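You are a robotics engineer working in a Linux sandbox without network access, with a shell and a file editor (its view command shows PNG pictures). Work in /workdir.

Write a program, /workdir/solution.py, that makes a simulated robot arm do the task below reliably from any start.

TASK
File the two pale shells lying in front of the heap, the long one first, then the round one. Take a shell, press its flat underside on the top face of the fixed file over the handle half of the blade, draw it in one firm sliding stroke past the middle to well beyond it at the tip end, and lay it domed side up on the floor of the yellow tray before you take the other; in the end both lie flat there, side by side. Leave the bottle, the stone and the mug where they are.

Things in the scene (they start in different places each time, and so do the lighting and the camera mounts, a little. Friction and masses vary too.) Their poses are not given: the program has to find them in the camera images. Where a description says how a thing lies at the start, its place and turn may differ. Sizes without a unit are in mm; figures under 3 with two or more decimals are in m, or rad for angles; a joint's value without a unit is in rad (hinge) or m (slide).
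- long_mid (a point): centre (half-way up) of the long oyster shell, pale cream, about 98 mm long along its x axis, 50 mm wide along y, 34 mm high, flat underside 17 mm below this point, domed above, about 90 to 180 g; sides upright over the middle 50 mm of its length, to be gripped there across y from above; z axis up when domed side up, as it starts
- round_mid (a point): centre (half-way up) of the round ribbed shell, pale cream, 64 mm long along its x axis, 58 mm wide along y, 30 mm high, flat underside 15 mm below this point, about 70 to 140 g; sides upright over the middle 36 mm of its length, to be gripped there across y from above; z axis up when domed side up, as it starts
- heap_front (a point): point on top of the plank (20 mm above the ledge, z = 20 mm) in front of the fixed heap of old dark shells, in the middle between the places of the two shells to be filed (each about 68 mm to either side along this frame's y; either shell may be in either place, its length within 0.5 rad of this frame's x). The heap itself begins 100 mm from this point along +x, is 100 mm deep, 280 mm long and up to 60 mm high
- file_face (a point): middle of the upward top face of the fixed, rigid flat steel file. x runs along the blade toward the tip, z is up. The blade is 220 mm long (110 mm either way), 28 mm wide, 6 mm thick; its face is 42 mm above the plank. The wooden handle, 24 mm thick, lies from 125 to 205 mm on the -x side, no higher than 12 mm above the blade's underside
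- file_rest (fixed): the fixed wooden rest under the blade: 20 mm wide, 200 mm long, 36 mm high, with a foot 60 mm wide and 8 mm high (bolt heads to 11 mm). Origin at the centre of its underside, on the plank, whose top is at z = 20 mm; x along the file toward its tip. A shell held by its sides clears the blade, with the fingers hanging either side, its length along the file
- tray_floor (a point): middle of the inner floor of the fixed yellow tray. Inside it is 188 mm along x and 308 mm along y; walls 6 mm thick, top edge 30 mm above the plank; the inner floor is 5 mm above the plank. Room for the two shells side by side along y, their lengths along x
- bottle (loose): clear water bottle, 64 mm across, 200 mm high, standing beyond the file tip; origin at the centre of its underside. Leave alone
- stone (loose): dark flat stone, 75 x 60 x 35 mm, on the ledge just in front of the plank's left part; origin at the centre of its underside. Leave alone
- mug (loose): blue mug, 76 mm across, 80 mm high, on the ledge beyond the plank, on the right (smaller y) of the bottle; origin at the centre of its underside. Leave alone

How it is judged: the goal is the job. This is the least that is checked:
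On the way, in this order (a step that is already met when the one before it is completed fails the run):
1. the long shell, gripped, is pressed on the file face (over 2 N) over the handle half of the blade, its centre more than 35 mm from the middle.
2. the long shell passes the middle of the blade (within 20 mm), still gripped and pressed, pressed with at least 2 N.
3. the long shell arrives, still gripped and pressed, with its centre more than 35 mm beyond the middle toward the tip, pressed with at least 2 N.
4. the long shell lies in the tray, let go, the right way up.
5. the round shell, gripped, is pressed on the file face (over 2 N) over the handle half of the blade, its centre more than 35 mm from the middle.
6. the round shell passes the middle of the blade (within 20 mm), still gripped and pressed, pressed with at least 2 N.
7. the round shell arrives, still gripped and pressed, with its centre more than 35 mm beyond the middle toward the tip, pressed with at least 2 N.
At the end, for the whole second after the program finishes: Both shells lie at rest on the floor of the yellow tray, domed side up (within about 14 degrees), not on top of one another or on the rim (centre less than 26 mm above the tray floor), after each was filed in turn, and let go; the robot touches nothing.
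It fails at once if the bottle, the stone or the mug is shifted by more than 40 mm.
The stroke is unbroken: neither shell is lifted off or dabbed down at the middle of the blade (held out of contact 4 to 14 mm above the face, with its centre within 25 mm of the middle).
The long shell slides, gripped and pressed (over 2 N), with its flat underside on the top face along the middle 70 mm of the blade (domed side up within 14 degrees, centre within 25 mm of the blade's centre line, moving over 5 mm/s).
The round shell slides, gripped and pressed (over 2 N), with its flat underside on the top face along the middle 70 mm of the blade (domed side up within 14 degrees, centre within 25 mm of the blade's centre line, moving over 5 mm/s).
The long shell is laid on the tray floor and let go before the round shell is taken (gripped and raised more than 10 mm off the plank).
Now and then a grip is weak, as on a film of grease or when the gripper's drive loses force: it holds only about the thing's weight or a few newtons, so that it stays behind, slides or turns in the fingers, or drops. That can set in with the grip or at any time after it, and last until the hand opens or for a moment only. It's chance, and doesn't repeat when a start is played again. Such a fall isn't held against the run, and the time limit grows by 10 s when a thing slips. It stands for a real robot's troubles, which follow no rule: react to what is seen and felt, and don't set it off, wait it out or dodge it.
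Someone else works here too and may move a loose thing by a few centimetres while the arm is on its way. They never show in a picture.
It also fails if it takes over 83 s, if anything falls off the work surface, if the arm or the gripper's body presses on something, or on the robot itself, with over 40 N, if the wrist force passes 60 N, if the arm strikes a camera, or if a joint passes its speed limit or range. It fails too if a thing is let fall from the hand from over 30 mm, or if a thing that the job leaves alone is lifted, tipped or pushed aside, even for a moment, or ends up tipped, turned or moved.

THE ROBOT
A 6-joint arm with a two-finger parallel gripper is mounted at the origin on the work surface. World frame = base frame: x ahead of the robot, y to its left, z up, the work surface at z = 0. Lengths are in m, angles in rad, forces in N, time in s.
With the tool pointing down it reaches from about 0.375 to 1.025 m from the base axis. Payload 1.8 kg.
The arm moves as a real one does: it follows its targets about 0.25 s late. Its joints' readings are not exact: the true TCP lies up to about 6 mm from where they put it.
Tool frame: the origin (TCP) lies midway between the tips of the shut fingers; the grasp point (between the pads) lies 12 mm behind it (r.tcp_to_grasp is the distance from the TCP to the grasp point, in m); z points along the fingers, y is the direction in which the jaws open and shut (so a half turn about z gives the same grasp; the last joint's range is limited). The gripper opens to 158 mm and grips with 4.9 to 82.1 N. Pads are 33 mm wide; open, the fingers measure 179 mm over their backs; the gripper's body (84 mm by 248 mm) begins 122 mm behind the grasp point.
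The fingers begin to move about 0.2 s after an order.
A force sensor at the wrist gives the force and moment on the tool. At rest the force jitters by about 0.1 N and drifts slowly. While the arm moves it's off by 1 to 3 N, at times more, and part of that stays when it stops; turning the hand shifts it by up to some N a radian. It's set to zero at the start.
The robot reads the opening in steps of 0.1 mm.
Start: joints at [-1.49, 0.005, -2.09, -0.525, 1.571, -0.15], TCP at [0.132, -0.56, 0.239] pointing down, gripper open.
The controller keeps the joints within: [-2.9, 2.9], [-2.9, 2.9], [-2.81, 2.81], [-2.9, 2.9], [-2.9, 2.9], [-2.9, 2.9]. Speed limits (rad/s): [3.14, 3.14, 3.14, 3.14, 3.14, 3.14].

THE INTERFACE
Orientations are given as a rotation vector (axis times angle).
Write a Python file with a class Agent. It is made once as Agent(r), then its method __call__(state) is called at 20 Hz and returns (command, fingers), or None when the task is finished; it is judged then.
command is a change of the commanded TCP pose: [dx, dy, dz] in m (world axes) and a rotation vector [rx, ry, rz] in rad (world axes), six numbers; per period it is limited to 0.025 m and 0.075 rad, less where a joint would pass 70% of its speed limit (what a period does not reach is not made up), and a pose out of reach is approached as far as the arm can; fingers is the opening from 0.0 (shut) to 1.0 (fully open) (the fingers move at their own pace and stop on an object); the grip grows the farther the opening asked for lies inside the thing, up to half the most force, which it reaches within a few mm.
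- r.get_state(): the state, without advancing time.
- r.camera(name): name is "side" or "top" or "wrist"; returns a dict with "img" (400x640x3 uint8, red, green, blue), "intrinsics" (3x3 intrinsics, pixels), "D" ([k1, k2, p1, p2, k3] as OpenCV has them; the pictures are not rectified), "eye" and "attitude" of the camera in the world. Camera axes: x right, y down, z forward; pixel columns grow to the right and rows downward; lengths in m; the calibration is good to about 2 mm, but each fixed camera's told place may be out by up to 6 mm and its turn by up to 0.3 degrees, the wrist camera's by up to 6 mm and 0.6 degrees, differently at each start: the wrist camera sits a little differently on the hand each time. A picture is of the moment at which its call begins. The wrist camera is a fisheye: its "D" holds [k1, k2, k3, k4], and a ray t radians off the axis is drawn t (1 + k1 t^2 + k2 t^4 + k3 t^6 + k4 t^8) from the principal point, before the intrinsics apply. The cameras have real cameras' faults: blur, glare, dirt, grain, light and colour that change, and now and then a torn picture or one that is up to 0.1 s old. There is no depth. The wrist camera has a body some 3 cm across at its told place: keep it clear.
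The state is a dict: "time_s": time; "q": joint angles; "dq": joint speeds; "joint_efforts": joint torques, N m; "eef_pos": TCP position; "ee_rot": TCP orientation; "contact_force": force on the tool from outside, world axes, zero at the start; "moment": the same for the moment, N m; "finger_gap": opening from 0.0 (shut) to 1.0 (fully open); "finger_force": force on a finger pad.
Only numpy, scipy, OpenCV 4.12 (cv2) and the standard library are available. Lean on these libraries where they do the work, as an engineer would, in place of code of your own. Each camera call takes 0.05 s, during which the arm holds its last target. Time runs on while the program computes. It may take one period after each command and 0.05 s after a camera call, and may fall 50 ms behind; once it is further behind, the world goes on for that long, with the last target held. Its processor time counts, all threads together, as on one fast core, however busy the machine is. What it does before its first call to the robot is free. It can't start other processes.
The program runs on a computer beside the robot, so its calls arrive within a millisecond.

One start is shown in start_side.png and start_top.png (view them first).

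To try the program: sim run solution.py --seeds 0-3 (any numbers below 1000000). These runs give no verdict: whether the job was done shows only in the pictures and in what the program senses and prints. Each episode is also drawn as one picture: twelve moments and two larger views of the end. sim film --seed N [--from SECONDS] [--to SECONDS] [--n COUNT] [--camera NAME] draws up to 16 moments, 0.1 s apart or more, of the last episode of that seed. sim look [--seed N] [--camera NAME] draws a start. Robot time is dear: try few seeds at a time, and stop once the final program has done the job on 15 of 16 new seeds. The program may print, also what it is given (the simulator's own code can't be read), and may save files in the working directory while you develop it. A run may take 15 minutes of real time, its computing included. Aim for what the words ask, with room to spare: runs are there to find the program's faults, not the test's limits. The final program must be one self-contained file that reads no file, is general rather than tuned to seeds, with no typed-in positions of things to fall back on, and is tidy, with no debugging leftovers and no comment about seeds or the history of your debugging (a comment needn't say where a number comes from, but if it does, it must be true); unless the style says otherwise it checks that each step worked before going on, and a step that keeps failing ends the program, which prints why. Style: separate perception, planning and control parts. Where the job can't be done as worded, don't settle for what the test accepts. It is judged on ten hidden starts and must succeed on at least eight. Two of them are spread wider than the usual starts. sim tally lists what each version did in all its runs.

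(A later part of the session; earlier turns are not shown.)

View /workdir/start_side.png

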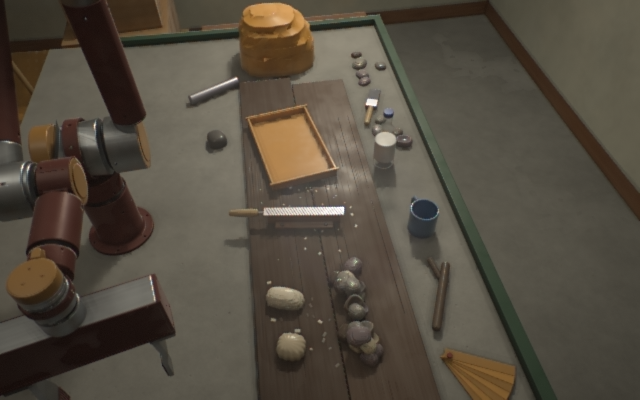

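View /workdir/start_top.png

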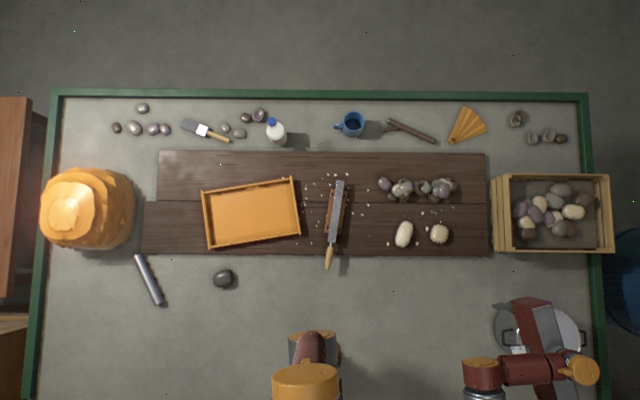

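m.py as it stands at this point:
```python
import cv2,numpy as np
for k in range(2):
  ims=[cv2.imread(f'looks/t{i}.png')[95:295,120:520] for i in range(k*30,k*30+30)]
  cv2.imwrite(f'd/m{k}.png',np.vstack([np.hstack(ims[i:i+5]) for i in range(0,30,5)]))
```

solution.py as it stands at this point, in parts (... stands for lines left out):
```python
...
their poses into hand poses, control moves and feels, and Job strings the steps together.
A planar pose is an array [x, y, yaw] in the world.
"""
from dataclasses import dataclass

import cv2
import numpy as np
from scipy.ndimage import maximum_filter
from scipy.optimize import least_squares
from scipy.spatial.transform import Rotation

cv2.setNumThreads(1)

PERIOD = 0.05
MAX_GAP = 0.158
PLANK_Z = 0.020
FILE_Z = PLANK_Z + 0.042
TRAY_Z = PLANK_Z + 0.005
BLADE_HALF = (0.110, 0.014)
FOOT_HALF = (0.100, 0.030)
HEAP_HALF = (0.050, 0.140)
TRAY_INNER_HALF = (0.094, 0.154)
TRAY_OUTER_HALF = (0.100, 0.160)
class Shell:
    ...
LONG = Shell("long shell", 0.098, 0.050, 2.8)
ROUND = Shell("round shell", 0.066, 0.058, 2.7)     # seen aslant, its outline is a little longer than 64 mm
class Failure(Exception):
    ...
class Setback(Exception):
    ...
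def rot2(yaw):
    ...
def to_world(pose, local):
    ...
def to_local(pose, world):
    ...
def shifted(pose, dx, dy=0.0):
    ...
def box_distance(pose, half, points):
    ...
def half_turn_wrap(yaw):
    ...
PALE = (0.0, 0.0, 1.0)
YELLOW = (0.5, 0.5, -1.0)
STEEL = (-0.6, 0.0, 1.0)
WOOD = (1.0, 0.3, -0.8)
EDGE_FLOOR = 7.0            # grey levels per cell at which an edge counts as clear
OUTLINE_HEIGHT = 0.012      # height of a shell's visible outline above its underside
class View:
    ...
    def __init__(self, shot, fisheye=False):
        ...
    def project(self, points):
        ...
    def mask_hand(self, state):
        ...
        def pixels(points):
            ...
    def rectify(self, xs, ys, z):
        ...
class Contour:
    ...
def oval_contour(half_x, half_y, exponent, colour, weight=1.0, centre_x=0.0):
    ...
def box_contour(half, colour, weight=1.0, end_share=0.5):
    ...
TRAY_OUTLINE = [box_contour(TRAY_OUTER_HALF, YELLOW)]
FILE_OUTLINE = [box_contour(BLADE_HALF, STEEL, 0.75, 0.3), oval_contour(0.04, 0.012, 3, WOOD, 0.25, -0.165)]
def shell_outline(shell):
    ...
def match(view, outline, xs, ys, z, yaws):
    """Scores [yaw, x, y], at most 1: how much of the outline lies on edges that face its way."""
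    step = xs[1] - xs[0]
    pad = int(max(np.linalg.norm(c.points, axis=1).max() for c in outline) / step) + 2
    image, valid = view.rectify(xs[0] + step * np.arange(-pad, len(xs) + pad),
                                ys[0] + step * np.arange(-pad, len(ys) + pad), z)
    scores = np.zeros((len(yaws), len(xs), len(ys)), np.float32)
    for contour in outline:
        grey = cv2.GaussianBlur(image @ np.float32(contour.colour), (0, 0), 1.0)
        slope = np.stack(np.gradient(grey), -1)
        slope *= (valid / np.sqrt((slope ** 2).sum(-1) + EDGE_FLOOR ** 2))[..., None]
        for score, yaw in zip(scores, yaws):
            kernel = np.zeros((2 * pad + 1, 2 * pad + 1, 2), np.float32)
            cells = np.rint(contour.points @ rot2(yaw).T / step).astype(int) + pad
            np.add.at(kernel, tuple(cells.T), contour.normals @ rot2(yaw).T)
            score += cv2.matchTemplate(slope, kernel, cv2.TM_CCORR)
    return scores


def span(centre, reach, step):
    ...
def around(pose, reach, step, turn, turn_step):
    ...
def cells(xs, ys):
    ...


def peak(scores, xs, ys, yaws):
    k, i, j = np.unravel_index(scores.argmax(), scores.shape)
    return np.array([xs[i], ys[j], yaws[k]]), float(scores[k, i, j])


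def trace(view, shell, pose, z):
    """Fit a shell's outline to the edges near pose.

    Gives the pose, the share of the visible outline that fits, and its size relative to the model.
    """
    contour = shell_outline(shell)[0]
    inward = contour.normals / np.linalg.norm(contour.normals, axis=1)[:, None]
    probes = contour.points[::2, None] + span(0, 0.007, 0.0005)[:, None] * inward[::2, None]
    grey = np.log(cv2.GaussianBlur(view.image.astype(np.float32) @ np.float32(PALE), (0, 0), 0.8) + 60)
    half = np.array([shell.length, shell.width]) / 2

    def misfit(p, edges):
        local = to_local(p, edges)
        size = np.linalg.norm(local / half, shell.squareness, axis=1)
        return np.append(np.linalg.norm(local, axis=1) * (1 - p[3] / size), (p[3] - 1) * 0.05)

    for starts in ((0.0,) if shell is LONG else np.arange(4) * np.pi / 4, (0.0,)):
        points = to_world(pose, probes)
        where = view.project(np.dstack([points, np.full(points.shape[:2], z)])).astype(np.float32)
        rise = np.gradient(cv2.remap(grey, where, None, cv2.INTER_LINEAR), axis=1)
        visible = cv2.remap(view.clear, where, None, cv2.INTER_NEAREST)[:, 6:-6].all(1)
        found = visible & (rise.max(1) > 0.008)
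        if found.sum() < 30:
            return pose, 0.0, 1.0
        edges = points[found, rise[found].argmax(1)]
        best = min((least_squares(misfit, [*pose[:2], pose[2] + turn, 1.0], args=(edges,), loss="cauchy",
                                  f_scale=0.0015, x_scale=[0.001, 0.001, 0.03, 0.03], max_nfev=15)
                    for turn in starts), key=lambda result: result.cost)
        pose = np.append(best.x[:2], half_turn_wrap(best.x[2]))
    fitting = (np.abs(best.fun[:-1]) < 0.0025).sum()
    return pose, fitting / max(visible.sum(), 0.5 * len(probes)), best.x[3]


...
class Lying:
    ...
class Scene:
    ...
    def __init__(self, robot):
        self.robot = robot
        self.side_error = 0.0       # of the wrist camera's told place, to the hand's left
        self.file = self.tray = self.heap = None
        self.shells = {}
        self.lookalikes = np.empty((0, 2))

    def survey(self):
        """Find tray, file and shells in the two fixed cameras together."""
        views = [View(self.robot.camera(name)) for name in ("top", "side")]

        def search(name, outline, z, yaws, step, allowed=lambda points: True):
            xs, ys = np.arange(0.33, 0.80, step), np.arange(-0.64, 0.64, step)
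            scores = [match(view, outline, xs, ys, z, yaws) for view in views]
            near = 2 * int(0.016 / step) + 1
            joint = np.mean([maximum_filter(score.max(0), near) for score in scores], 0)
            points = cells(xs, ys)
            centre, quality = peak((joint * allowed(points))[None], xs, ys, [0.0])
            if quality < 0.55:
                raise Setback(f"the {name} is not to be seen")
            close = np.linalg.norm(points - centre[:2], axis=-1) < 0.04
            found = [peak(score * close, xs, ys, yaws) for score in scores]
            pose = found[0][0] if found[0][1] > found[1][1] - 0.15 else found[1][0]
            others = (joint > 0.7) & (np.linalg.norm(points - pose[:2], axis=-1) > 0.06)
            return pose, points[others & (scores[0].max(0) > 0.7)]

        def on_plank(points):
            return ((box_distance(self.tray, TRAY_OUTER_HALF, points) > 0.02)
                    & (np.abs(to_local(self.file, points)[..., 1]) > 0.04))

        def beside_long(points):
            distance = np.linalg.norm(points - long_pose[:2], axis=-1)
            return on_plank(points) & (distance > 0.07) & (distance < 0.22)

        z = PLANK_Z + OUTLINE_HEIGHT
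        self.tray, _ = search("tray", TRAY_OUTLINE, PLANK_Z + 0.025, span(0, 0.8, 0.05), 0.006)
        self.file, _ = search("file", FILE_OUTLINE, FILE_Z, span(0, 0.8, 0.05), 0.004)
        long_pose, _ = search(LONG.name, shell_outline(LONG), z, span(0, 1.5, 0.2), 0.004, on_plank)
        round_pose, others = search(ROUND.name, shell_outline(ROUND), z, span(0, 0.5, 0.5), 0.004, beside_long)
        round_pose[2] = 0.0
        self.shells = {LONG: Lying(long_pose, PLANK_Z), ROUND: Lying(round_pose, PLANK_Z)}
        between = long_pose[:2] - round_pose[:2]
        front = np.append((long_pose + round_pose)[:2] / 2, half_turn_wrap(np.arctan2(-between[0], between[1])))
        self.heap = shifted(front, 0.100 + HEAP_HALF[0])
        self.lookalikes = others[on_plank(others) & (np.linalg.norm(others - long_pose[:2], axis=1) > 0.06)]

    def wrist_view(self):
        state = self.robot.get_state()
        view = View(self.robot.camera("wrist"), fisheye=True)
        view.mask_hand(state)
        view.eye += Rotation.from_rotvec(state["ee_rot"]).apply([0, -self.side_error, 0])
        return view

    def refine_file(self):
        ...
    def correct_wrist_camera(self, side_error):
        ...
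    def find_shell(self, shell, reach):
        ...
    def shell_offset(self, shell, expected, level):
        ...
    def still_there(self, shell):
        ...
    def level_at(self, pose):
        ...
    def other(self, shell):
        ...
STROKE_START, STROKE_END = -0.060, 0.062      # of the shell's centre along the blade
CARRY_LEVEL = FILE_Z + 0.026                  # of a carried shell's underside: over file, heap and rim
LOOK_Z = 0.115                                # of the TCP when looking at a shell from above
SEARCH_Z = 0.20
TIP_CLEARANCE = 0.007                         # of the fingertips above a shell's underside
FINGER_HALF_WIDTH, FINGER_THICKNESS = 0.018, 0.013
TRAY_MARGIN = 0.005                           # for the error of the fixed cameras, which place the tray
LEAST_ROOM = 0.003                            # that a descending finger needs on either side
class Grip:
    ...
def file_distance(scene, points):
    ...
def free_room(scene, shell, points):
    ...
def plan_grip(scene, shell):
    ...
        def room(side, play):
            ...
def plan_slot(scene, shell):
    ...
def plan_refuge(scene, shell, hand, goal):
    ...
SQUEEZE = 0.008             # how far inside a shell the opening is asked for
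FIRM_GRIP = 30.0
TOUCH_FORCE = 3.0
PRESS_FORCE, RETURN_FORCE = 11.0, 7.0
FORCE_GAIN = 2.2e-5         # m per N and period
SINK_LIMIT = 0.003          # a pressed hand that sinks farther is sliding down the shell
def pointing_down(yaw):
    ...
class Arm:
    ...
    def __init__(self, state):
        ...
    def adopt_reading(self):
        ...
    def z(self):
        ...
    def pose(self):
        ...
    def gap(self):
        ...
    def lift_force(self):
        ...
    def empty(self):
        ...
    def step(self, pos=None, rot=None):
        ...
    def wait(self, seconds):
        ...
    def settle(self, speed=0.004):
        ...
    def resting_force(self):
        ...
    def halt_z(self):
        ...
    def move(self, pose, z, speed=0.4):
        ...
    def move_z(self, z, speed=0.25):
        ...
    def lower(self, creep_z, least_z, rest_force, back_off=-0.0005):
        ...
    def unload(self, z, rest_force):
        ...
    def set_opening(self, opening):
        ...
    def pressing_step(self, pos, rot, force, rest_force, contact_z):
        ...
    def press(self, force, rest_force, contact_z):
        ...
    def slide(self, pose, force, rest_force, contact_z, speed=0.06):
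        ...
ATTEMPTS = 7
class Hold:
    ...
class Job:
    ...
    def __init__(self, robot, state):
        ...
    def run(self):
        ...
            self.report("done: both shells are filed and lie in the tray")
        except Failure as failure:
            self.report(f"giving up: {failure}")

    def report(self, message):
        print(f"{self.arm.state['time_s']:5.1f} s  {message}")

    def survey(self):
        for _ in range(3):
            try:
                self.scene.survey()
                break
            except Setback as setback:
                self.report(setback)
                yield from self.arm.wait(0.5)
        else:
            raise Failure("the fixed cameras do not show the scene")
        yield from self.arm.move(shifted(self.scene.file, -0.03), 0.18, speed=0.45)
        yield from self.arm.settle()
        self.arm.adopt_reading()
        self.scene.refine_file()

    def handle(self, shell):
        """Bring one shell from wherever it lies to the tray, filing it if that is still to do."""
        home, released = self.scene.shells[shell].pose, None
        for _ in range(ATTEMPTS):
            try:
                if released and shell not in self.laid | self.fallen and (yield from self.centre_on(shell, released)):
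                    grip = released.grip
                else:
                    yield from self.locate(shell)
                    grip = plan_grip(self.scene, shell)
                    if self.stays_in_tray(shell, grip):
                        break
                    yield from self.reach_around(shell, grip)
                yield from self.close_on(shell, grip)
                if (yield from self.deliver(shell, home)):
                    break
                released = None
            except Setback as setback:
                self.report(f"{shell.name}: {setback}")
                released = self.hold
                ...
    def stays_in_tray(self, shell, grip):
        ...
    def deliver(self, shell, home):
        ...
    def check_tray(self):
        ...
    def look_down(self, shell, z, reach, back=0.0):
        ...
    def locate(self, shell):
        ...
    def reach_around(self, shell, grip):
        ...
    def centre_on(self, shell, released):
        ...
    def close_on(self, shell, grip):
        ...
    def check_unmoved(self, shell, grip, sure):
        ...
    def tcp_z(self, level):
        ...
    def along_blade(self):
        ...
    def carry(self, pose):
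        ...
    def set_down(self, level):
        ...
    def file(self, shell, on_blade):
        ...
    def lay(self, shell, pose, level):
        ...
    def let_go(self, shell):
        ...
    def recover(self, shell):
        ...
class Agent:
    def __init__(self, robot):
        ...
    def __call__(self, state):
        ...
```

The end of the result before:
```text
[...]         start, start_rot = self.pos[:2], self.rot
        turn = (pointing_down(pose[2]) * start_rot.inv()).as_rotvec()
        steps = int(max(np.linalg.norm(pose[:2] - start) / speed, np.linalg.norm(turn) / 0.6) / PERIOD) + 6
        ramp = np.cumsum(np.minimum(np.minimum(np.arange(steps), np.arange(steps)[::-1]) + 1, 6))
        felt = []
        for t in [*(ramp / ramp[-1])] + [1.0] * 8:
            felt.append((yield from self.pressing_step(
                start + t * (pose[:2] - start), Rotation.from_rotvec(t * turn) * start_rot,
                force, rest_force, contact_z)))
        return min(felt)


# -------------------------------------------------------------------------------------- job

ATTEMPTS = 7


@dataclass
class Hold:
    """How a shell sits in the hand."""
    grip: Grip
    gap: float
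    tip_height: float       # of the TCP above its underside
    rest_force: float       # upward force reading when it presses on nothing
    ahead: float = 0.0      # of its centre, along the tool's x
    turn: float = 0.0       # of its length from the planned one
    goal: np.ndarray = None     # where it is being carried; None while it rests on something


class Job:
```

```bash
cd /workdir; python3 - <<'E'
s=open('solution.py').read()
def rep(a,b):
    global s
    assert s.count(a)==1,(s.count(a),a); s=s.replace(a,b)
rep("cells = np.rint(contour.points","index = np.rint(contour.points"); rep("tuple(cells.T)","tuple(index.T)")
rep("import maximum_filter","import maximum_filter, minimum_filter")
i=s.index("    def survey(self):\n        \"\"\"Find"); j=s.index("    def wrist_view")
s=s[:i]+'''    def survey(self):
        """Find tray, file and shells in the two fixed cameras together."""
        top, side = (View(self.robot.camera(name)) for name in ("top", "side"))
        self.tray, _ = search("tray", top, side, TRAY_OUTLINE, PLANK_Z + 0.025, span(0, 0.8, 0.05), 0.006)
        self.file, _ = search("file", top, side, FILE_OUTLINE, FILE_Z, span(0, 0.8, 0.05), 0.004)
        z = PLANK_Z + OUTLINE_HEIGHT

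        def free(points):
            return ((box_distance(self.tray, TRAY_OUTER_HALF, points) > 0.02)
                    & (np.abs(to_local(self.file, points)[..., 1]) > 0.04))

        def like_long(points):
            """The round shell lies beside the long one and is as pale; the heap's shells are darker."""
            offset = points - long_pose[:2]
            distance = np.linalg.norm(offset, axis=-1)
            grey = cv2.blur(top.rectify(points[:, 0, 0], points[0, :, 1], z)[0].mean(-1), (7, 7))
            paleness = np.minimum(grey / grey.flat[distance.argmin()], 1.0)
            beside = (distance > 0.07) & (distance < 0.22) & (np.abs(offset[..., 1]) > 0.04)
            return free(points) * beside * np.sqrt(paleness)

        long_pose, _ = search(LONG.name, top, side, shell_outline(LONG), z, span(0, 1.5, 0.2), 0.004, free)
        round_pose, others = search(ROUND.name, top, side, shell_outline(ROUND), z, span(0, 0.5, 0.5), 0.004, like_long)
        round_pose[2] = 0.0
        self.shells = {LONG: Lying(long_pose, PLANK_Z), ROUND: Lying(round_pose, PLANK_Z)}
        between = long_pose[:2] - round_pose[:2]
        front = np.append((long_pose + round_pose)[:2] / 2, half_turn_wrap(np.arctan2(-between[0], between[1])))
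        self.heap = shifted(front, 0.100 + HEAP_HALF[0])
        self.lookalikes = others[free(others) & (np.linalg.norm(others - long_pose[:2], axis=1) > 0.06)]

'''+s[j:]
rep('''def trace(view''','''def search(name, top, side, outline, z, yaws, step, prior=lambda points: 1.0):
    """The best pose of an outline in the working area, and other places where it fits fairly well."""
    xs, ys = np.arange(0.33, 0.80, step), np.arange(-0.64, 0.64, step)
    points = cells(xs, ys)
    top_scores, side_scores = (match(view, outline, xs, ys, z, yaws) for view in (top, side))
    # The cameras may disagree by a centimetre or two, and the side one does not see the whole plank.
    top_best, side_best = (maximum_filter(scores.max(0), 2 * int(0.016 / step) + 1)
                           for scores in (top_scores, side_scores))
    extent = np.abs(outline[0].points[:, 1]).max() + 0.02
    in_side_view = minimum_filter(side.rectify(xs, ys, z)[1], (1, 2 * int(extent / step) + 1))
    joint = (top_best + np.where(in_side_view, side_best, np.maximum(side_best, top_best - 0.1))) / 2
    centre, quality = peak((joint * prior(points))[None], xs, ys, [0.0])
    if quality < 0.5:
        raise Setback(f"the {name} is not to be seen")
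    close = np.linalg.norm(points - centre[:2], axis=-1) < 0.04
    (top_pose, top_score), (side_pose, side_score) = (
        peak(scores * close, xs, ys, yaws) for scores in (top_scores, side_scores))
    pose = top_pose if top_score > side_score - 0.2 else side_pose
    return pose, points[(top_scores.max(0) > 0.72) & (np.linalg.norm(points - pose[:2], axis=-1) > 0.06)]


def trace(view''')
open('solution.py','w').write(s)
E
cat > t8.py <<'E'
import pickle,glob,re,numpy as np
src=open('solution.py').read().replace("    close = np.linalg.norm(points - centre[:2], axis=-1) < 0.04\n","    close = np.linalg.norm(points - centre[:2], axis=-1) < 0.04\n    Q.append('%.2f/%.2f'%(quality,((joint*prior(points))*(np.linalg.norm(points - centre[:2], axis=-1)>.08)).max()))\n")
exec(src); np.set_printoptions(precision=2,suppress=True)
class R:
    def camera(s,n): return s.d[n]
r=R()
for f in sorted(glob.glob('d/x_*'))+sorted(glob.glob('d/r_*')):
    sh=pickle.load(open(f,'rb'))[1]; r.d={n:d for _,n,d,_ in sh[:2]}; Q=[]; sc=Scene(r); sc.survey(); print(Q,sc.shells[LONG].pose,sc.shells[ROUND].pose,len(sc.lookalikes))
print('top only')
r.d['side']=dict(r.d['side'],eye=np.array([30.,0,1]))
r.d['top']=pickle.load(open(glob.glob('d/p_*')[0],'rb'))['top']
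for i in range(7,60):
    r.d['top']['img']=cv2.imread(f'looks/t{i}.png')[...,::-1].copy(); Q=[]; sc=Scene(r); sc.survey(); print(i-7,Q,sc.shells[LONG].pose,sc.shells[ROUND].pose,len(sc.lookalikes))
E
python3 t8.py; awk 'length>120{print FNR": "length}' solution.py
```

```text
['0.72/0.42', '0.85/0.50', '0.92/0.74', '0.91/0.60'] [ 0.47 -0.11  0.4 ] [ 0.49 -0.25  0.  ] 18
['0.83/0.37', '0.77/0.54', '0.91/0.70', '0.89/0.64'] [ 0.46 -0.36 -0.4 ] [ 0.49 -0.22  0.  ] 12
['0.92/0.43', '0.86/0.49', '0.95/0.72', '0.94/0.72'] [ 0.51 -0.38 -0.4 ] [ 0.52 -0.24  0.  ] 18
['0.65/0.35', '0.83/0.50', '0.94/0.72', '0.90/0.63'] [ 0.48 -0.28  0.  ] [ 0.41 -0.4   0.  ] 8
['0.75/0.45', '0.86/0.53', '0.82/0.66', '0.86/0.66'] [ 0.45 -0.15  0.8 ] [ 0.49 -0.28  0.  ] 27
['0.92/0.43', '0.86/0.49', '0.95/0.72', '0.94/0.72'] [ 0.51 -0.38 -0.4 ] [ 0.52 -0.24  0.  ] 18
['0.65/0.35', '0.83/0.50', '0.94/0.72', '0.90/0.63'] [ 0.48 -0.28  0.  ] [ 0.41 -0.4   0.  ] 8
['0.70/0.41', '0.78/0.45', '0.94/0.71', '0.91/0.52'] [ 0.51 -0.23  0.6 ] [ 0.54 -0.36  0.  ] 14
['0.89/0.47', '0.89/0.43', '0.92/0.71', '0.94/0.60'] [ 0.55  0.37 -0.6 ] [0.5  0.24 0.  ] 4
['0.81/0.45', '0.85/0.49', '0.93/0.70', '0.90/0.62'] [ 0.47  0.41 -0.6 ] [0.45 0.27 0.  ] 4
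['0.89/0.52', '0.82/0.47', '0.92/0.76', '0.92/0.63'] [0.48 0.32 0.  ] [0.49 0.45 0.  ] 10
['0.80/0.43', '0.82/0.49', '0.78/0.66', '0.87/0.52'] [ 0.49  0.36 -0.4 ] [0.43 0.24 0.  ] 0
['0.91/0.47', '0.87/0.49', '0.94/0.70', '0.92/0.58'] [ 0.53 -0.21 -0.2 ] [ 0.54 -0.35  0.  ] 8
['0.89/0.45', '0.85/0.60', '0.88/0.66', '0.91/0.63'] [0.48 0.48 0.  ] [0.49 0.34 0.  ] 5
['0.74/0.43', '0.83/0.46', '0.86/0.65', '0.83/0.53'] [ 0.5  -0.22 -0.2 ] [ 0.51 -0.36  0.  ] 24
['0.81/0.37', '0.87/0.52', '0.90/0.65', '0.89/0.48'] [ 0.54 -0.21 -0.2 ] [ 0.51 -0.34  0.  ] 12
['0.85/0.51', '0.77/0.49', '0.92/0.82', '0.94/0.69'] [0.49 0.26 0.  ] [0.45 0.39 0.  ] 14
['0.72/0.42', '0.85/0.50', '0.92/0.74', '0.91/0.60'] [ 0.47 -0.11  0.4 ] [ 0.49 -0.25  0.  ] 18
['0.88/0.45', '0.85/0.60', '0.88/0.66', '0.90/0.59'] [0.48 0.48 0.  ] [0.49 0.34 0.  ] 4
['0.87/0.49', '0.78/0.45', '0.86/0.64', '0.87/0.54'] [ 0.49  0.36 -0.4 ] [0.43 0.24 0.  ] 0
top only
0 ['0.82/0.36', '0.77/0.47', '0.93/0.70', '0.90/0.61'] [ 0.47 -0.11  0.4 ] [ 0.49 -0.25  0.  ] 18
1 ['0.90/0.42', '0.88/0.54', '0.91/0.72', '0.91/0.78'] [ 0.51 -0.39 -0.4 ] [ 0.53 -0.26  0.  ] 18
2 ['0.89/0.44', '0.74/0.47', '0.91/0.63', '0.85/0.62'] [ 0.47 -0.28  0.  ] [ 0.41 -0.39  0.  ] 7
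3 ['0.91/0.40', '0.72/0.53', '0.92/0.69', '0.90/0.72'] [ 0.47 -0.38 -0.4 ] [ 0.5  -0.24  0.  ] 11
4 ['0.90/0.48', '0.81/0.48', '0.88/0.70', '0.92/0.79'] [ 0.45 -0.16  0.8 ] [ 0.49 -0.3   0.  ] 24
5 ['0.89/0.48', '0.83/0.46', '0.90/0.73', '0.90/0.70'] [0.49 0.31 0.  ] [0.5  0.45 0.  ] 10
6 ['0.87/0.40', '0.87/0.45', '0.91/0.78', '0.91/0.61'] [ 0.55  0.37 -0.4 ] [0.51 0.24 0.  ] 5
7 ['0.89/0.44', '0.82/0.42', '0.92/0.67', '0.88/0.49'] [ 0.51 -0.25  0.6 ] [ 0.53 -0.39  0.  ] 13
8 ['0.86/0.46', '0.80/0.43', '0.90/0.60', '0.89/0.61'] [ 0.49  0.42 -0.6 ] [0.46 0.28 0.  ] 4
9 ['0.87/0.51', '0.77/0.57', '0.85/0.70', '0.86/0.69'] [0.47 0.46 0.  ] [0.48 0.32 0.  ] 4
10 ['0.90/0.47', '0.85/0.40', '0.92/0.64', '0.91/0.64'] [ 0.52 -0.22 -0.4 ] [ 0.53 -0.35  0.  ] 25
11 ['0.82/0.43', '0.75/0.45', '0.67/0.58', '0.79/0.45'] [ 0.49  0.33 -0.4 ] [0.44 0.22 0.  ] 0
12 ['0.90/0.46', '0.85/0.50', '0.92/0.72', '0.91/0.63'] [ 0.53 -0.21 -0.2 ] [ 0.53 -0.35  0.  ] 7
13 ['0.86/0.34', '0.80/0.47', '0.92/0.67', '0.88/0.64'] [ 0.55 -0.22 -0.2 ] [ 0.51 -0.34  0.  ] 11
14 ['0.89/0.53', '0.82/0.57', '0.92/0.80', '0.91/0.76'] [0.53 0.26 0.  ] [0.49 0.38 0.  ] 15
15 ['0.89/0.50', '0.87/0.48', '0.88/0.74', '0.88/0.62'] [ 0.53  0.26 -0.4 ] [0.48 0.14 0.  ] 4
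16 ['0.90/0.47', '0.83/0.53', '0.92/0.72', '0.88/0.77'] [ 0.45 -0.36  0.6 ] [ 0.48 -0.49  0.  ] 20
17 ['0.90/0.44', '0.82/0.46', '0.92/0.65', '0.91/0.66'] [0.46 0.3  0.2 ] [0.45 0.15 0.  ] 12
18 ['0.89/0.51', '0.75/0.46', '0.89/0.69', '0.88/0.63'] [0.58 0.34 0.2 ] [0.57 0.21 0.  ] 2
19 ['0.89/0.45', '0.78/0.48', '0.91/0.73', '0.90/0.71'] [0.51 0.24 0.  ] [0.51 0.38 0.  ] 24
20 ['0.90/0.53', '0.85/0.50', '0.92/0.67', '0.89/0.76'] [0.47 0.26 0.2 ] [0.44 0.13 0.  ] 13
21 ['0.89/0.39', '0.81/0.44', '0.91/0.66', '0.92/0.62'] [ 0.42  0.33 -0.6 ] [0.47 0.45 0.  ] 1
22 ['0.81/0.35', '0.85/0.43', '0.91/0.67', '0.88/0.76'] [0.47 0.26 0.4 ] [0.43 0.38 0.  ] 9
23 ['0.90/0.39', '0.80/0.47', '0.92/0.63', '0.85/0.64'] [ 0.52 -0.32 -0.2 ] [ 0.49 -0.44  0.  ] 8
24 ['0.89/0.41', '0.79/0.51', '0.91/0.64', '0.86/0.72'] [ 0.41 -0.17 -0.2 ] [ 0.45 -0.3   0.  ] 17
25 ['0.90/0.38', '0.83/0.50', '0.90/0.72', '0.89/0.60'] [ 0.53 -0.24  0.2 ] [ 0.54 -0.38  0.  ] 22
26 ['0.90/0.45', '0.85/0.51', '0.91/0.69', '0.88/0.69'] [0.53 0.3  0.  ] [0.54 0.43 0.  ] 6
27 ['0.89/0.40', '0.85/0.48', '0.90/0.63', '0.91/0.63'] [ 0.51 -0.3  -0.4 ] [ 0.41 -0.38  0.  ] 6
28 ['0.90/0.40', '0.79/0.41', '0.91/0.65', '0.90/0.74'] [ 0.51 -0.37 -0.2 ] [ 0.47 -0.23  0.  ] 13
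29 ['0.90/0.42', '0.80/0.51', '0.92/0.66', '0.88/0.66'] [ 0.46 -0.37  0.2 ] [ 0.41 -0.5   0.  ] 11
30 ['0.86/0.45', '0.88/0.54', '0.92/0.77', '0.91/0.76'] [0.5  0.15 0.  ] [0.5  0.28 0.  ] 20
31 ['0.89/0.43', '0.72/0.55', '0.92/0.62', '0.89/0.58'] [ 0.51 -0.22 -0.4 ] [ 0.5  -0.36  0.  ] 3
32 ['0.84/0.41', '0.80/0.50', '0.88/0.65', '0.87/0.67'] [0.47 0.36 0.4 ] [0.51 0.22 0.  ] 6
33 ['0.88/0.35', '0.82/0.50', '0.92/0.61', '0.89/0.56'] [ 0.45 -0.34  0.4 ] [ 0.44 -0.47  0.  ] 14
34 ['0.91/0.43', '0.83/0.51', '0.92/0.65', '0.90/0.60'] [0.49 0.36 0.4 ] [0.5  0.22 0.  ] 10
35 ['0.84/0.40', '0.86/0.53', '0.91/0.71', '0.90/0.73'] [ 0.51  0.28 -0.4 ] [0.49 0.41 0.  ] 9
36 ['0.88/0.48', '0.79/0.48', '0.93/0.68', '0.91/0.72'] [ 0.51 -0.36 -0.2 ] [ 0.51 -0.23  0.  ] 23
37 ['0.88/0.50', '0.83/0.48', '0.92/0.68', '0.92/0.65'] [ 0.44 -0.36 -0.2 ] [ 0.47 -0.5   0.  ] 24
38 ['0.87/0.52', '0.85/0.57', '0.90/0.71', '0.89/0.70'] [ 0.49  0.27 -0.4 ] [0.43 0.14 0.  ] 12
39 ['0.84/0.44', '0.83/0.50', '0.90/0.65', '0.90/0.72'] [0.54 0.32 0.  ] [0.51 0.44 0.  ] 6
40 ['0.89/0.44', '0.84/0.50', '0.92/0.65', '0.92/0.70'] [ 0.52  0.22 -0.4 ] [0.49 0.35 0.  ] 5
41 ['0.86/0.45', '0.83/0.49', '0.88/0.61', '0.89/0.66'] [0.46 0.34 0.4 ] [0.49 0.47 0.  ] 1
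42 ['0.81/0.41', '0.82/0.48', '0.91/0.70', '0.89/0.70'] [ 0.49 -0.16 -0.2 ] [ 0.43 -0.28  0.  ] 17
43 ['0.87/0.46', '0.81/0.50', '0.92/0.65', '0.90/0.77'] [ 0.48 -0.39 -0.2 ] [ 0.46 -0.26  0.  ] 21
44 ['0.90/0.44', '0.85/0.51', '0.92/0.70', '0.90/0.78'] [ 0.5  -0.39  0.4 ] [ 0.49 -0.26  0.  ] 23
45 ['0.87/0.54', '0.77/0.50', '0.91/0.68', '0.91/0.79'] [0.54 0.22 0.4 ] [0.52 0.36 0.  ] 12
46 ['0.89/0.42', '0.77/0.46', '0.92/0.64', '0.88/0.65'] [ 0.52 -0.21 -0.6 ] [ 0.5  -0.35  0.  ] 12
47 ['0.86/0.39', '0.82/0.44', '0.91/0.62', '0.90/0.68'] [ 0.55 -0.38  0.  ] [ 0.54 -0.26  0.  ] 10
48 ['0.88/0.42', '0.76/0.51', '0.91/0.71', '0.90/0.83'] [0.45 0.3  0.6 ] [0.5  0.18 0.  ] 19
49 ['0.90/0.48', '0.81/0.52', '0.92/0.70', '0.89/0.69'] [ 0.51 -0.49 -0.2 ] [ 0.49 -0.36  0.  ] 24
50 ['0.86/0.37', '0.79/0.55', '0.91/0.63', '0.86/0.59'] [ 0.47 -0.24  0.  ] [ 0.48 -0.38  0.  ] 7
51 ['0.89/0.43', '0.80/0.51', '0.90/0.81', '0.86/0.58'] [ 0.45  0.34 -0.6 ] [0.4  0.22 0.  ] 6
52 ['0.91/0.43', '0.86/0.41', '0.92/0.69', '0.91/0.74'] [ 0.48 -0.33  0.2 ] [ 0.43 -0.21  0.  ] 20
```

```bash
cd /workdir; sim run solution.py --seeds 100-103; sim run solution.py --seeds 104-107
```

```text
seed 100: ran (52.35 s, 1.25 s of it while the program computed)
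  peaks (forces smoothed over 0.04 s; joint_speed as a share of its limit): {'wrist_N': 19.37, 'joint_speed': 0.31}
  printed:
     18.6 s  long shell filed from -58 to 62 mm, with at least 7.5 N
     25.9 s  long shell lies in the tray
     42.9 s  round shell filed from -58 to 63 mm, with at least 6.6 N
     49.6 s  round shell lies in the tray
     51.0 s  done: both shells are filed and lie in the tray
seed 101: ran (51.53 s, 1.23 s of it while the program computed)
  peaks (forces smoothed over 0.04 s; joint_speed as a share of its limit): {'wrist_N': 19.48, 'joint_speed': 0.31}
  printed:
     18.2 s  long shell filed from -59 to 61 mm, with at least 9.3 N
     25.7 s  long shell lies in the tray
     41.8 s  round shell filed from -58 to 63 mm, with at least 7.7 N
     48.8 s  round shell lies in the tray
     50.1 s  done: both shells are filed and lie in the tray
seed 102: ran (55.23 s, 1.27 s of it while the program computed)
  peaks (forces smoothed over 0.04 s; joint_speed as a share of its limit): {'wrist_N': 21.83, 'joint_speed': 0.35}
  printed:
     12.2 s  long shell: the grip has weakened
     13.1 s  long shell: it gave way in the fingers when set down
     23.0 s  long shell filed from -57 to 63 mm, with at least 7.3 N
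     29.9 s  long shell lies in the tray
     46.2 s  round shell filed from -58 to 61 mm, with at least 11.8 N
     52.5 s  round shell lies in the tray
     53.8 s  done: both shells are filed and lie in the tray
seed 103: ran (52.28 s, 1.28 s of it while the program computed)
  peaks (forces smoothed over 0.04 s; joint_speed as a share of its limit): {'wrist_N': 21.51, 'joint_speed': 0.48}
  printed:
     19.0 s  long shell filed from -59 to 59 mm, with at least 11.6 N
     26.0 s  long shell lies in the tray
     43.0 s  round shell filed from -58 to 61 mm, with at least 6.7 N
     49.5 s  round shell lies in the tray
     50.9 s  done: both shells are filed and lie in the tray
seed 100 drawn, picture: /workdir/pics/film_26_100.png
seed 101 drawn, picture: /workdir/pics/film_26_101.png
seed 102 drawn, picture: /workdir/pics/film_26_102.png
seed 103 drawn, picture: /workdir/pics/film_26_103.png
4 run
seed 104: ran (54.3 s, 1.25 s of it while the program computed)
  peaks (forces smoothed over 0.04 s; joint_speed as a share of its limit): {'wrist_N': 20.59, 'joint_speed': 0.33}
  printed:
     19.1 s  long shell filed from -58 to 62 mm, with at least 8.3 N
     26.6 s  long shell lies in the tray
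     35.2 s  round shell: the grip has weakened
     36.0 s  round shell: it gave way in the fingers when set down
     44.8 s  round shell filed from -58 to 63 mm, with at least 7.0 N
     51.5 s  round shell lies in the tray
     52.9 s  done: both shells are filed and lie in the tray
seed 105: ran (57.82 s, 1.22 s of it while the program computed)
  peaks (forces smoothed over 0.04 s; joint_speed as a share of its limit): {'wrist_N': 19.84, 'joint_speed': 0.31}
  printed:
     20.2 s  long shell filed from -58 to 62 mm, with at least 8.3 N
     27.2 s  long shell lies in the tray
     40.3 s  round shell: the grip has weakened
     41.3 s  round shell: it gave way in the fingers when set down
     48.6 s  round shell filed from -55 to 65 mm, with at least 8.8 N
     55.1 s  round shell lies in the tray
     56.4 s  done: both shells are filed and lie in the tray
seed 106: ran (52.47 s, 1.32 s of it while the program computed)
  peaks (forces smoothed over 0.04 s; joint_speed as a share of its limit): {'wrist_N': 21.19, 'joint_speed': 0.32}
  printed:
     18.2 s  long shell filed from -58 to 62 mm, with at least 7.9 N
     25.9 s  long shell lies in the tray
     42.5 s  round shell filed from -59 to 61 mm, with at least 10.9 N
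     49.7 s  round shell lies in the tray
     51.1 s  done: both shells are filed and lie in the tray
seed 107: ran (50.68 s, 1.18 s of it while the program computed)
  peaks (forces smoothed over 0.04 s; joint_speed as a share of its limit): {'wrist_N': 17.71, 'joint_speed': 0.31}
  printed:
     18.2 s  long shell filed from -59 to 62 mm, with at least 7.3 N
     25.1 s  long shell lies in the tray
     41.6 s  round shell filed from -58 to 62 mm, with at least 7.4 N
     47.9 s  round shell lies in the tray
     49.3 s  done: both shells are filed and lie in the tray
seed 104 drawn, picture: /workdir/pics/film_30_104.png
seed 105 drawn, picture: /workdir/pics/film_30_105.png
seed 106 drawn, picture: /workdir/pics/film_30_106.png
seed 107 drawn, picture: /workdir/pics/film_30_107.png
4 run
```

```bash
cd /workdir; sim run solution.py --seeds 108-111; sim run solution.py --seeds 112-115
```

```text
seed 108: ran (54.51 s, 1.16 s of it while the program computed)
  peaks (forces smoothed over 0.04 s; joint_speed as a share of its limit): {'wrist_N': 21.01, 'joint_speed': 0.33}
  printed:
     19.8 s  long shell filed from -58 to 60 mm, with at least 11.6 N
     26.9 s  long shell lies in the tray
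     45.1 s  round shell filed from -59 to 59 mm, with at least 11.4 N
     51.8 s  round shell lies in the tray
     53.1 s  done: both shells are filed and lie in the tray
seed 109: ran (53.58 s, 1.33 s of it while the program computed)
  peaks (forces smoothed over 0.04 s; joint_speed as a share of its limit): {'wrist_N': 26.11, 'joint_speed': 0.31}
  printed:
     11.7 s  long shell: the grip has weakened
     12.6 s  long shell: it gave way in the fingers when set down
     22.2 s  long shell filed from -58 to 62 mm, with at least 8.2 N
     29.1 s  long shell lies in the tray
     44.5 s  round shell filed from -57 to 62 mm, with at least 8.5 N
     50.8 s  round shell lies in the tray
     52.2 s  done: both shells are filed and lie in the tray
seed 110: ran (51.26 s, 1.16 s of it while the program computed)
  peaks (forces smoothed over 0.04 s; joint_speed as a share of its limit): {'wrist_N': 20.38, 'joint_speed': 0.32}
  printed:
     18.5 s  long shell filed from -58 to 62 mm, with at least 8.3 N
     25.7 s  long shell lies in the tray
     42.0 s  round shell filed from -58 to 63 mm, with at least 8.0 N
     48.5 s  round shell lies in the tray
     49.9 s  done: both shells are filed and lie in the tray
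seed 111: ran (53.68 s, 1.13 s of it while the program computed)
  peaks (forces smoothed over 0.04 s; joint_speed as a share of its limit): {'wrist_N': 22.57, 'joint_speed': 0.3}
  printed:
     20.4 s  long shell filed from -58 to 61 mm, with at least 8.8 N
     27.7 s  long shell lies in the tray
     44.1 s  round shell filed from -57 to 61 mm, with at least 7.9 N
     50.9 s  round shell lies in the tray
     52.3 s  done: both shells are filed and lie in the tray
seed 108 drawn, picture: /workdir/pics/film_34_108.png
seed 109 drawn, picture: /workdir/pics/film_34_109.png
seed 110 drawn, picture: /workdir/pics/film_34_110.png
seed 111 drawn, picture: /workdir/pics/film_34_111.png
4 run
seed 112: ran (52.48 s, 1.18 s of it while the program computed)
  peaks (forces smoothed over 0.04 s; joint_speed as a share of its limit): {'wrist_N': 22.68, 'joint_speed': 0.32}
  printed:
     19.6 s  long shell filed from -58 to 62 mm, with at least 9.5 N
     26.7 s  long shell lies in the tray
     43.1 s  round shell filed from -59 to 60 mm, with at least 11.6 N
     49.7 s  round shell lies in the tray
     51.1 s  done: both shells are filed and lie in the tray
seed 113: ran (53.87 s, 1.12 s of it while the program computed)
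  peaks (forces smoothed over 0.04 s; joint_speed as a share of its limit): {'wrist_N': 21.53, 'joint_speed': 0.3}
  printed:
     11.9 s  long shell: the grip has weakened
     12.7 s  long shell: it gave way in the fingers when set down
     22.7 s  long shell filed from -59 to 60 mm, with at least 11.9 N
     29.4 s  long shell lies in the tray
     45.0 s  round shell filed from -59 to 60 mm, with at least 12.2 N
     51.1 s  round shell lies in the tray
     52.5 s  done: both shells are filed and lie in the tray
seed 114: ran (53.26 s, 1.26 s of it while the program computed)
  peaks (forces smoothed over 0.04 s; joint_speed as a share of its limit): {'wrist_N': 14.14, 'joint_speed': 0.3}
  printed:
     20.4 s  long shell filed from -58 to 62 mm, with at least 7.9 N
     27.5 s  long shell lies in the tray
     44.0 s  round shell filed from -58 to 62 mm, with at least 6.7 N
     50.5 s  round shell lies in the tray
     51.9 s  done: both shells are filed and lie in the tray
seed 115: ran (52.15 s, 1.25 s of it while the program computed)
  peaks (forces smoothed over 0.04 s; joint_speed as a share of its limit): {'wrist_N': 21.49, 'joint_speed': 0.33}
  printed:
     20.2 s  long shell filed from -59 to 61 mm, with at least 10.8 N
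     27.1 s  long shell lies in the tray
     43.0 s  round shell filed from -58 to 62 mm, with at least 7.5 N
     49.4 s  round shell lies in the tray
     50.8 s  done: both shells are filed and lie in the tray
seed 112 drawn, picture: /workdir/pics/film_38_112.png
seed 113 drawn, picture: /workdir/pics/film_38_113.png
seed 114 drawn, picture: /workdir/pics/film_38_114.png
seed 115 drawn, picture: /workdir/pics/film_38_115.png
4 run
```

```bash
cd /workdir; cat > fin.py <<'E'
import cv2,glob,numpy as np
W=[];T=[]
for s in range(100,116):
    im=cv2.imread(glob.glob(f'pics/film_*_{s}.png')[0])
    w=cv2.resize(im[830:960,210:390],None,fx=2.5,fy=2.5,interpolation=cv2.INTER_CUBIC); cv2.putText(w,str(s),(5,25),0,.8,(0,0,255),2); W.append(w)
    a=cv2.resize(im[0:225,0:300],None,fx=.8,fy=.8); b=cv2.resize(im[450:675,900:1200],None,fx=.8,fy=.8); T.append(np.hstack([a,b]))
for n,L in(('W',W),('T',T)): cv2.imwrite(f'd/{n}.png',np.vstack([np.hstack(L[i:i+4]) for i in range(0,16,4)]))
E
python3 fin.py; sim tally; wc -l solution.py; grep -nE "open\(|pickle|seed|inject|debug" solution.py; ls -l --time-style=full-iso solution.py pics/film_26_100.png
```

View /workdir/d/W.png

View /workdir/d/T.png

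```text
version 1, probe.py: 1 runs, on seeds 0; peak wrist force 0 N, highest fall 0 mm, largest shift of a thing to be left alone 0 mm
version 2, probe.py: 1 runs, on seeds 0; peak wrist force 20 N, highest fall 0 mm, largest shift of a thing to be left alone 0 mm
version 3, probe.py: 2 runs, on seeds 9,11; peak wrist force 3 N, highest fall 0 mm, largest shift of a thing to be left alone 0 mm
version 4, dev.py: 1 runs, on seeds 0; peak wrist force 34 N, highest fall 0 mm, largest shift of a thing to be left alone 0 mm
version 5, dev.py: 4 runs, on seeds 1-4; peak wrist force 24 N, highest fall 0 mm, largest shift of a thing to be left alone 0 mm
version 6, dev.py: 1 runs, on seeds 1; peak wrist force 22 N, highest fall 55 mm, largest shift of a thing to be left alone 0 mm
version 7, dev.py: 2 runs, on seeds 2-3; peak wrist force 62 N, highest fall 12 mm, largest shift of a thing to be left alone 0 mm
version 8, dev.py: 8 runs, on seeds 5-12; peak wrist force 25 N, highest fall 2 mm, largest shift of a thing to be left alone 0 mm
version 9, dev.py: 2 runs, on seeds 13-14; peak wrist force 62 N, highest fall 17 mm, largest shift of a thing to be left alone 0 mm
version 10, solution.py as it stands: 16 runs, on seeds 100-115; peak wrist force 26 N, highest fall 1 mm, largest shift of a thing to be left alone 0 mm
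984 solution.py
-rw-r--r-- 1 agent agent 1895536 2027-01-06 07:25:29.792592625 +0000 pics/film_26_100.png
-rw-r--r-- 1 agent agent   45279 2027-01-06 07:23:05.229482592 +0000 solution.py
```

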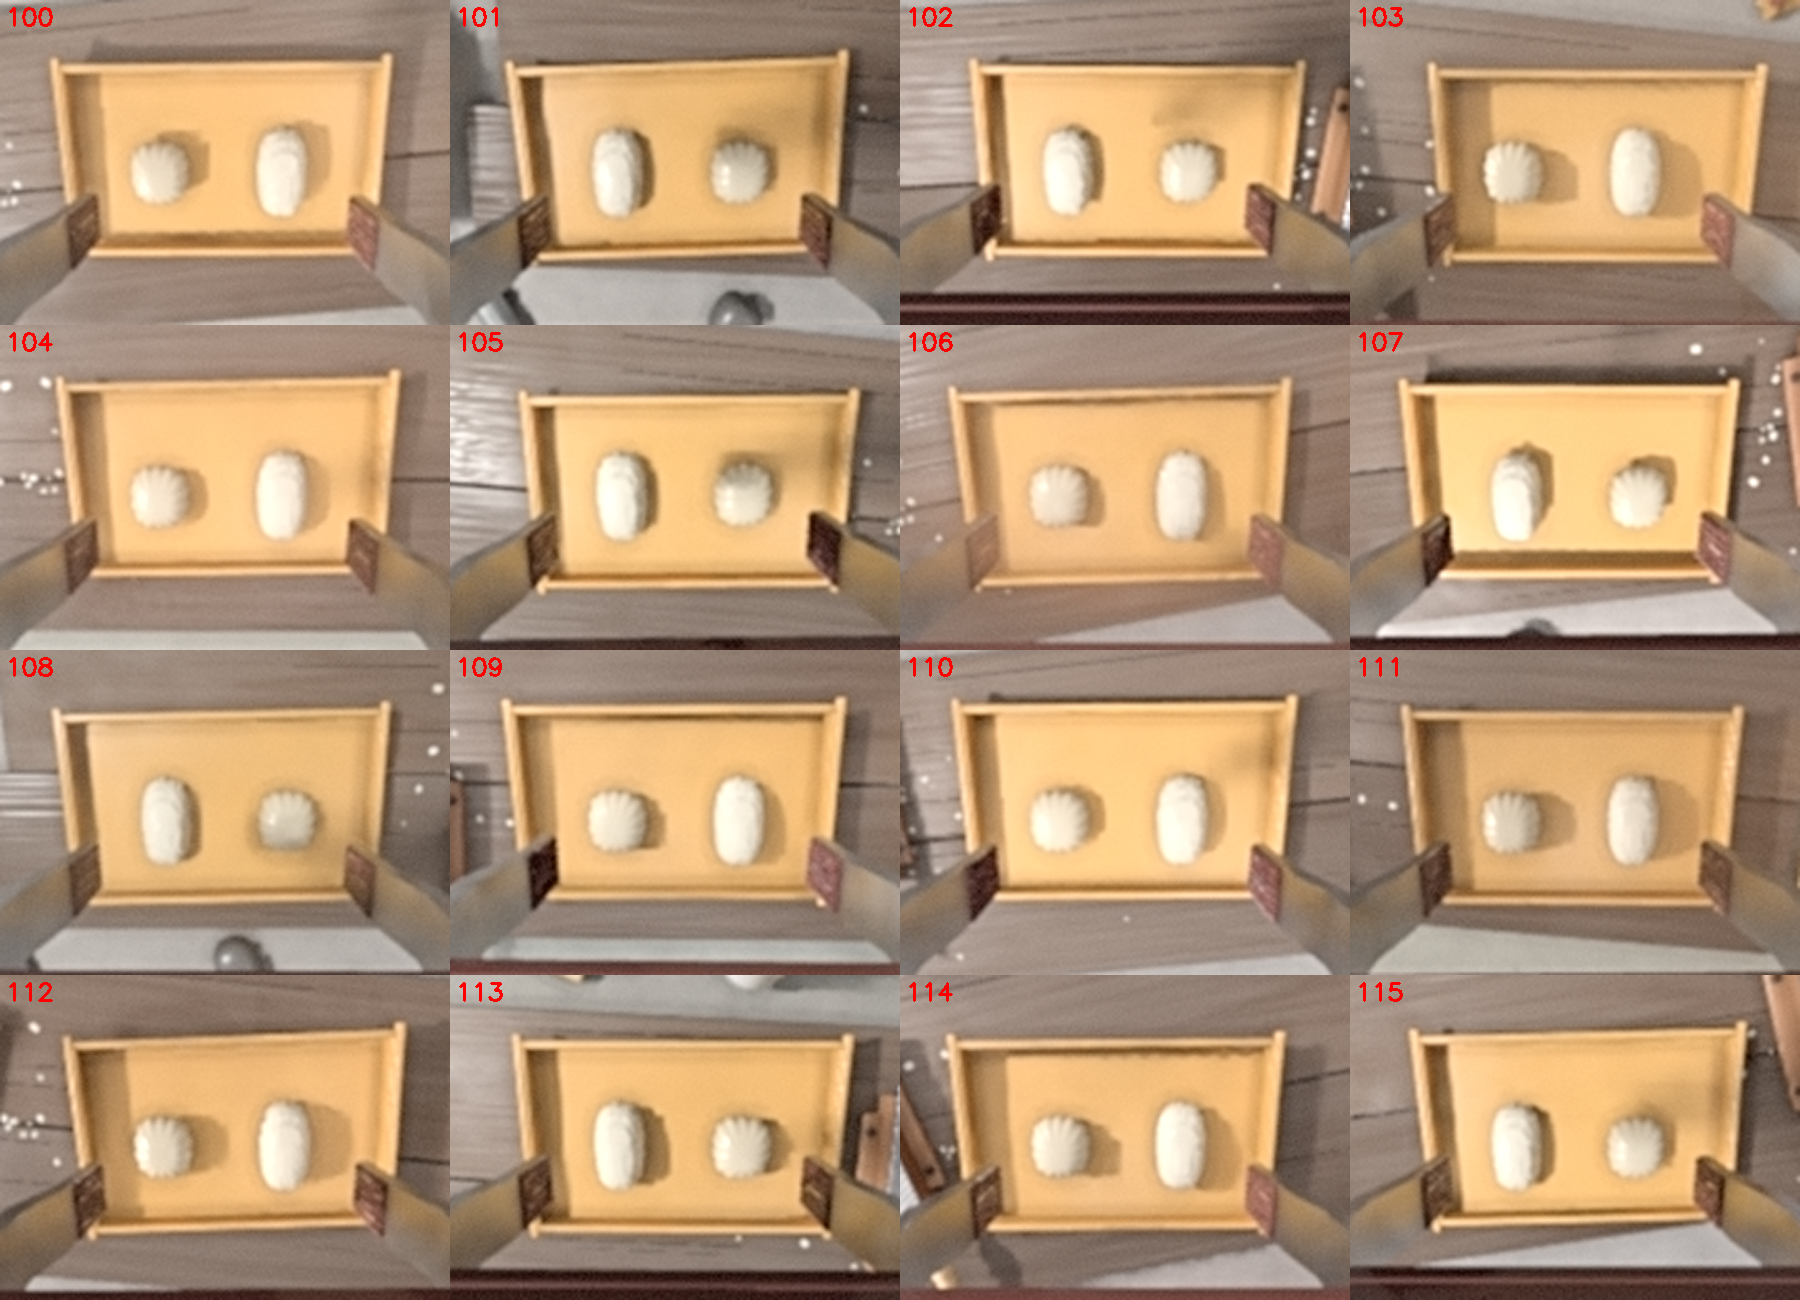

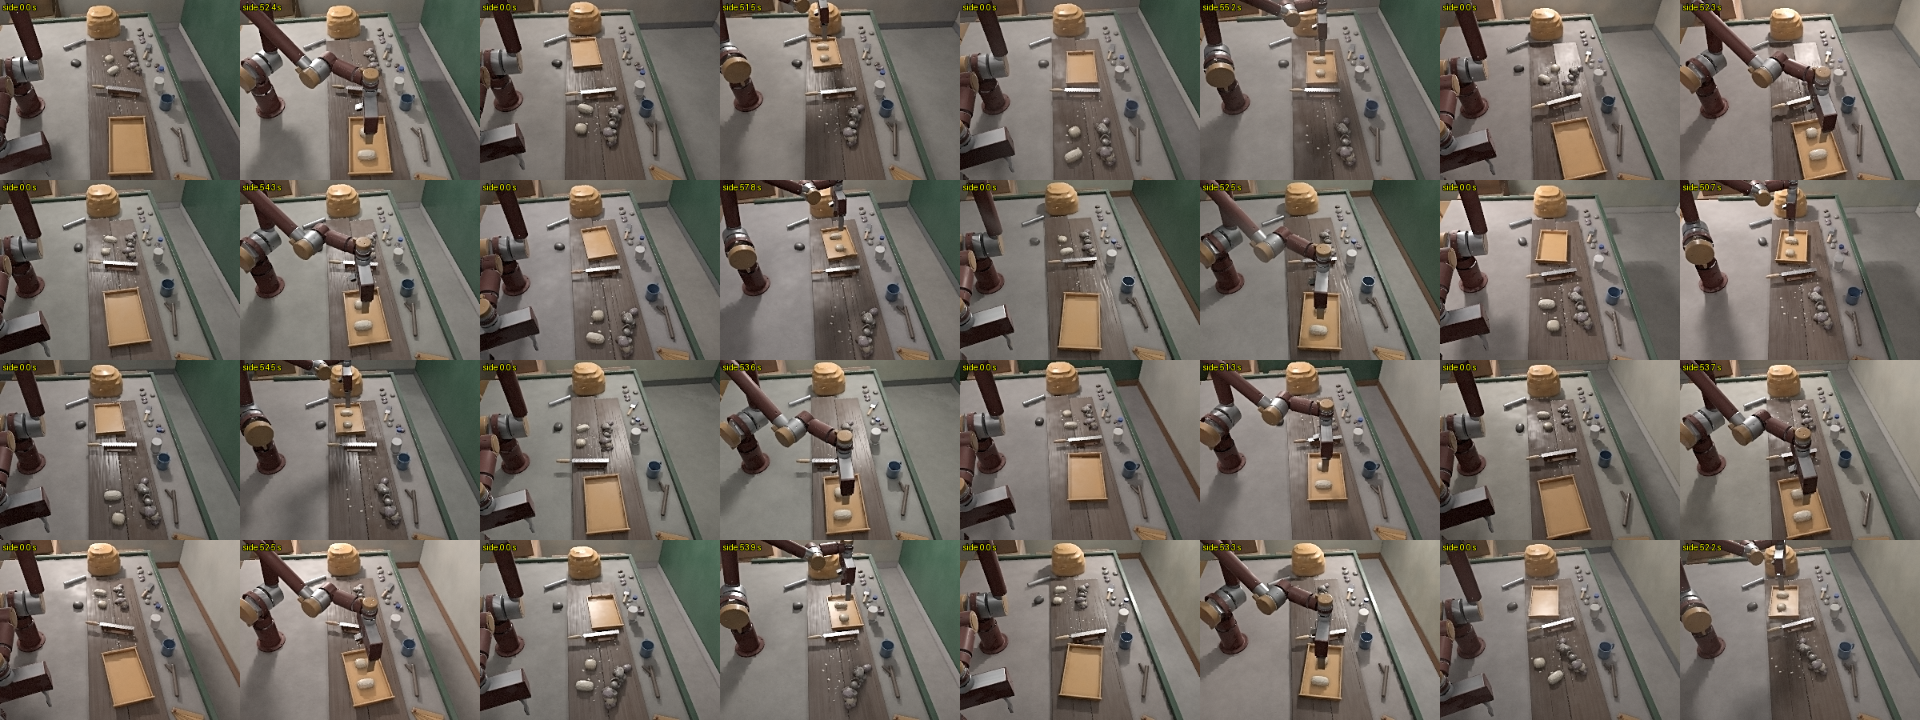

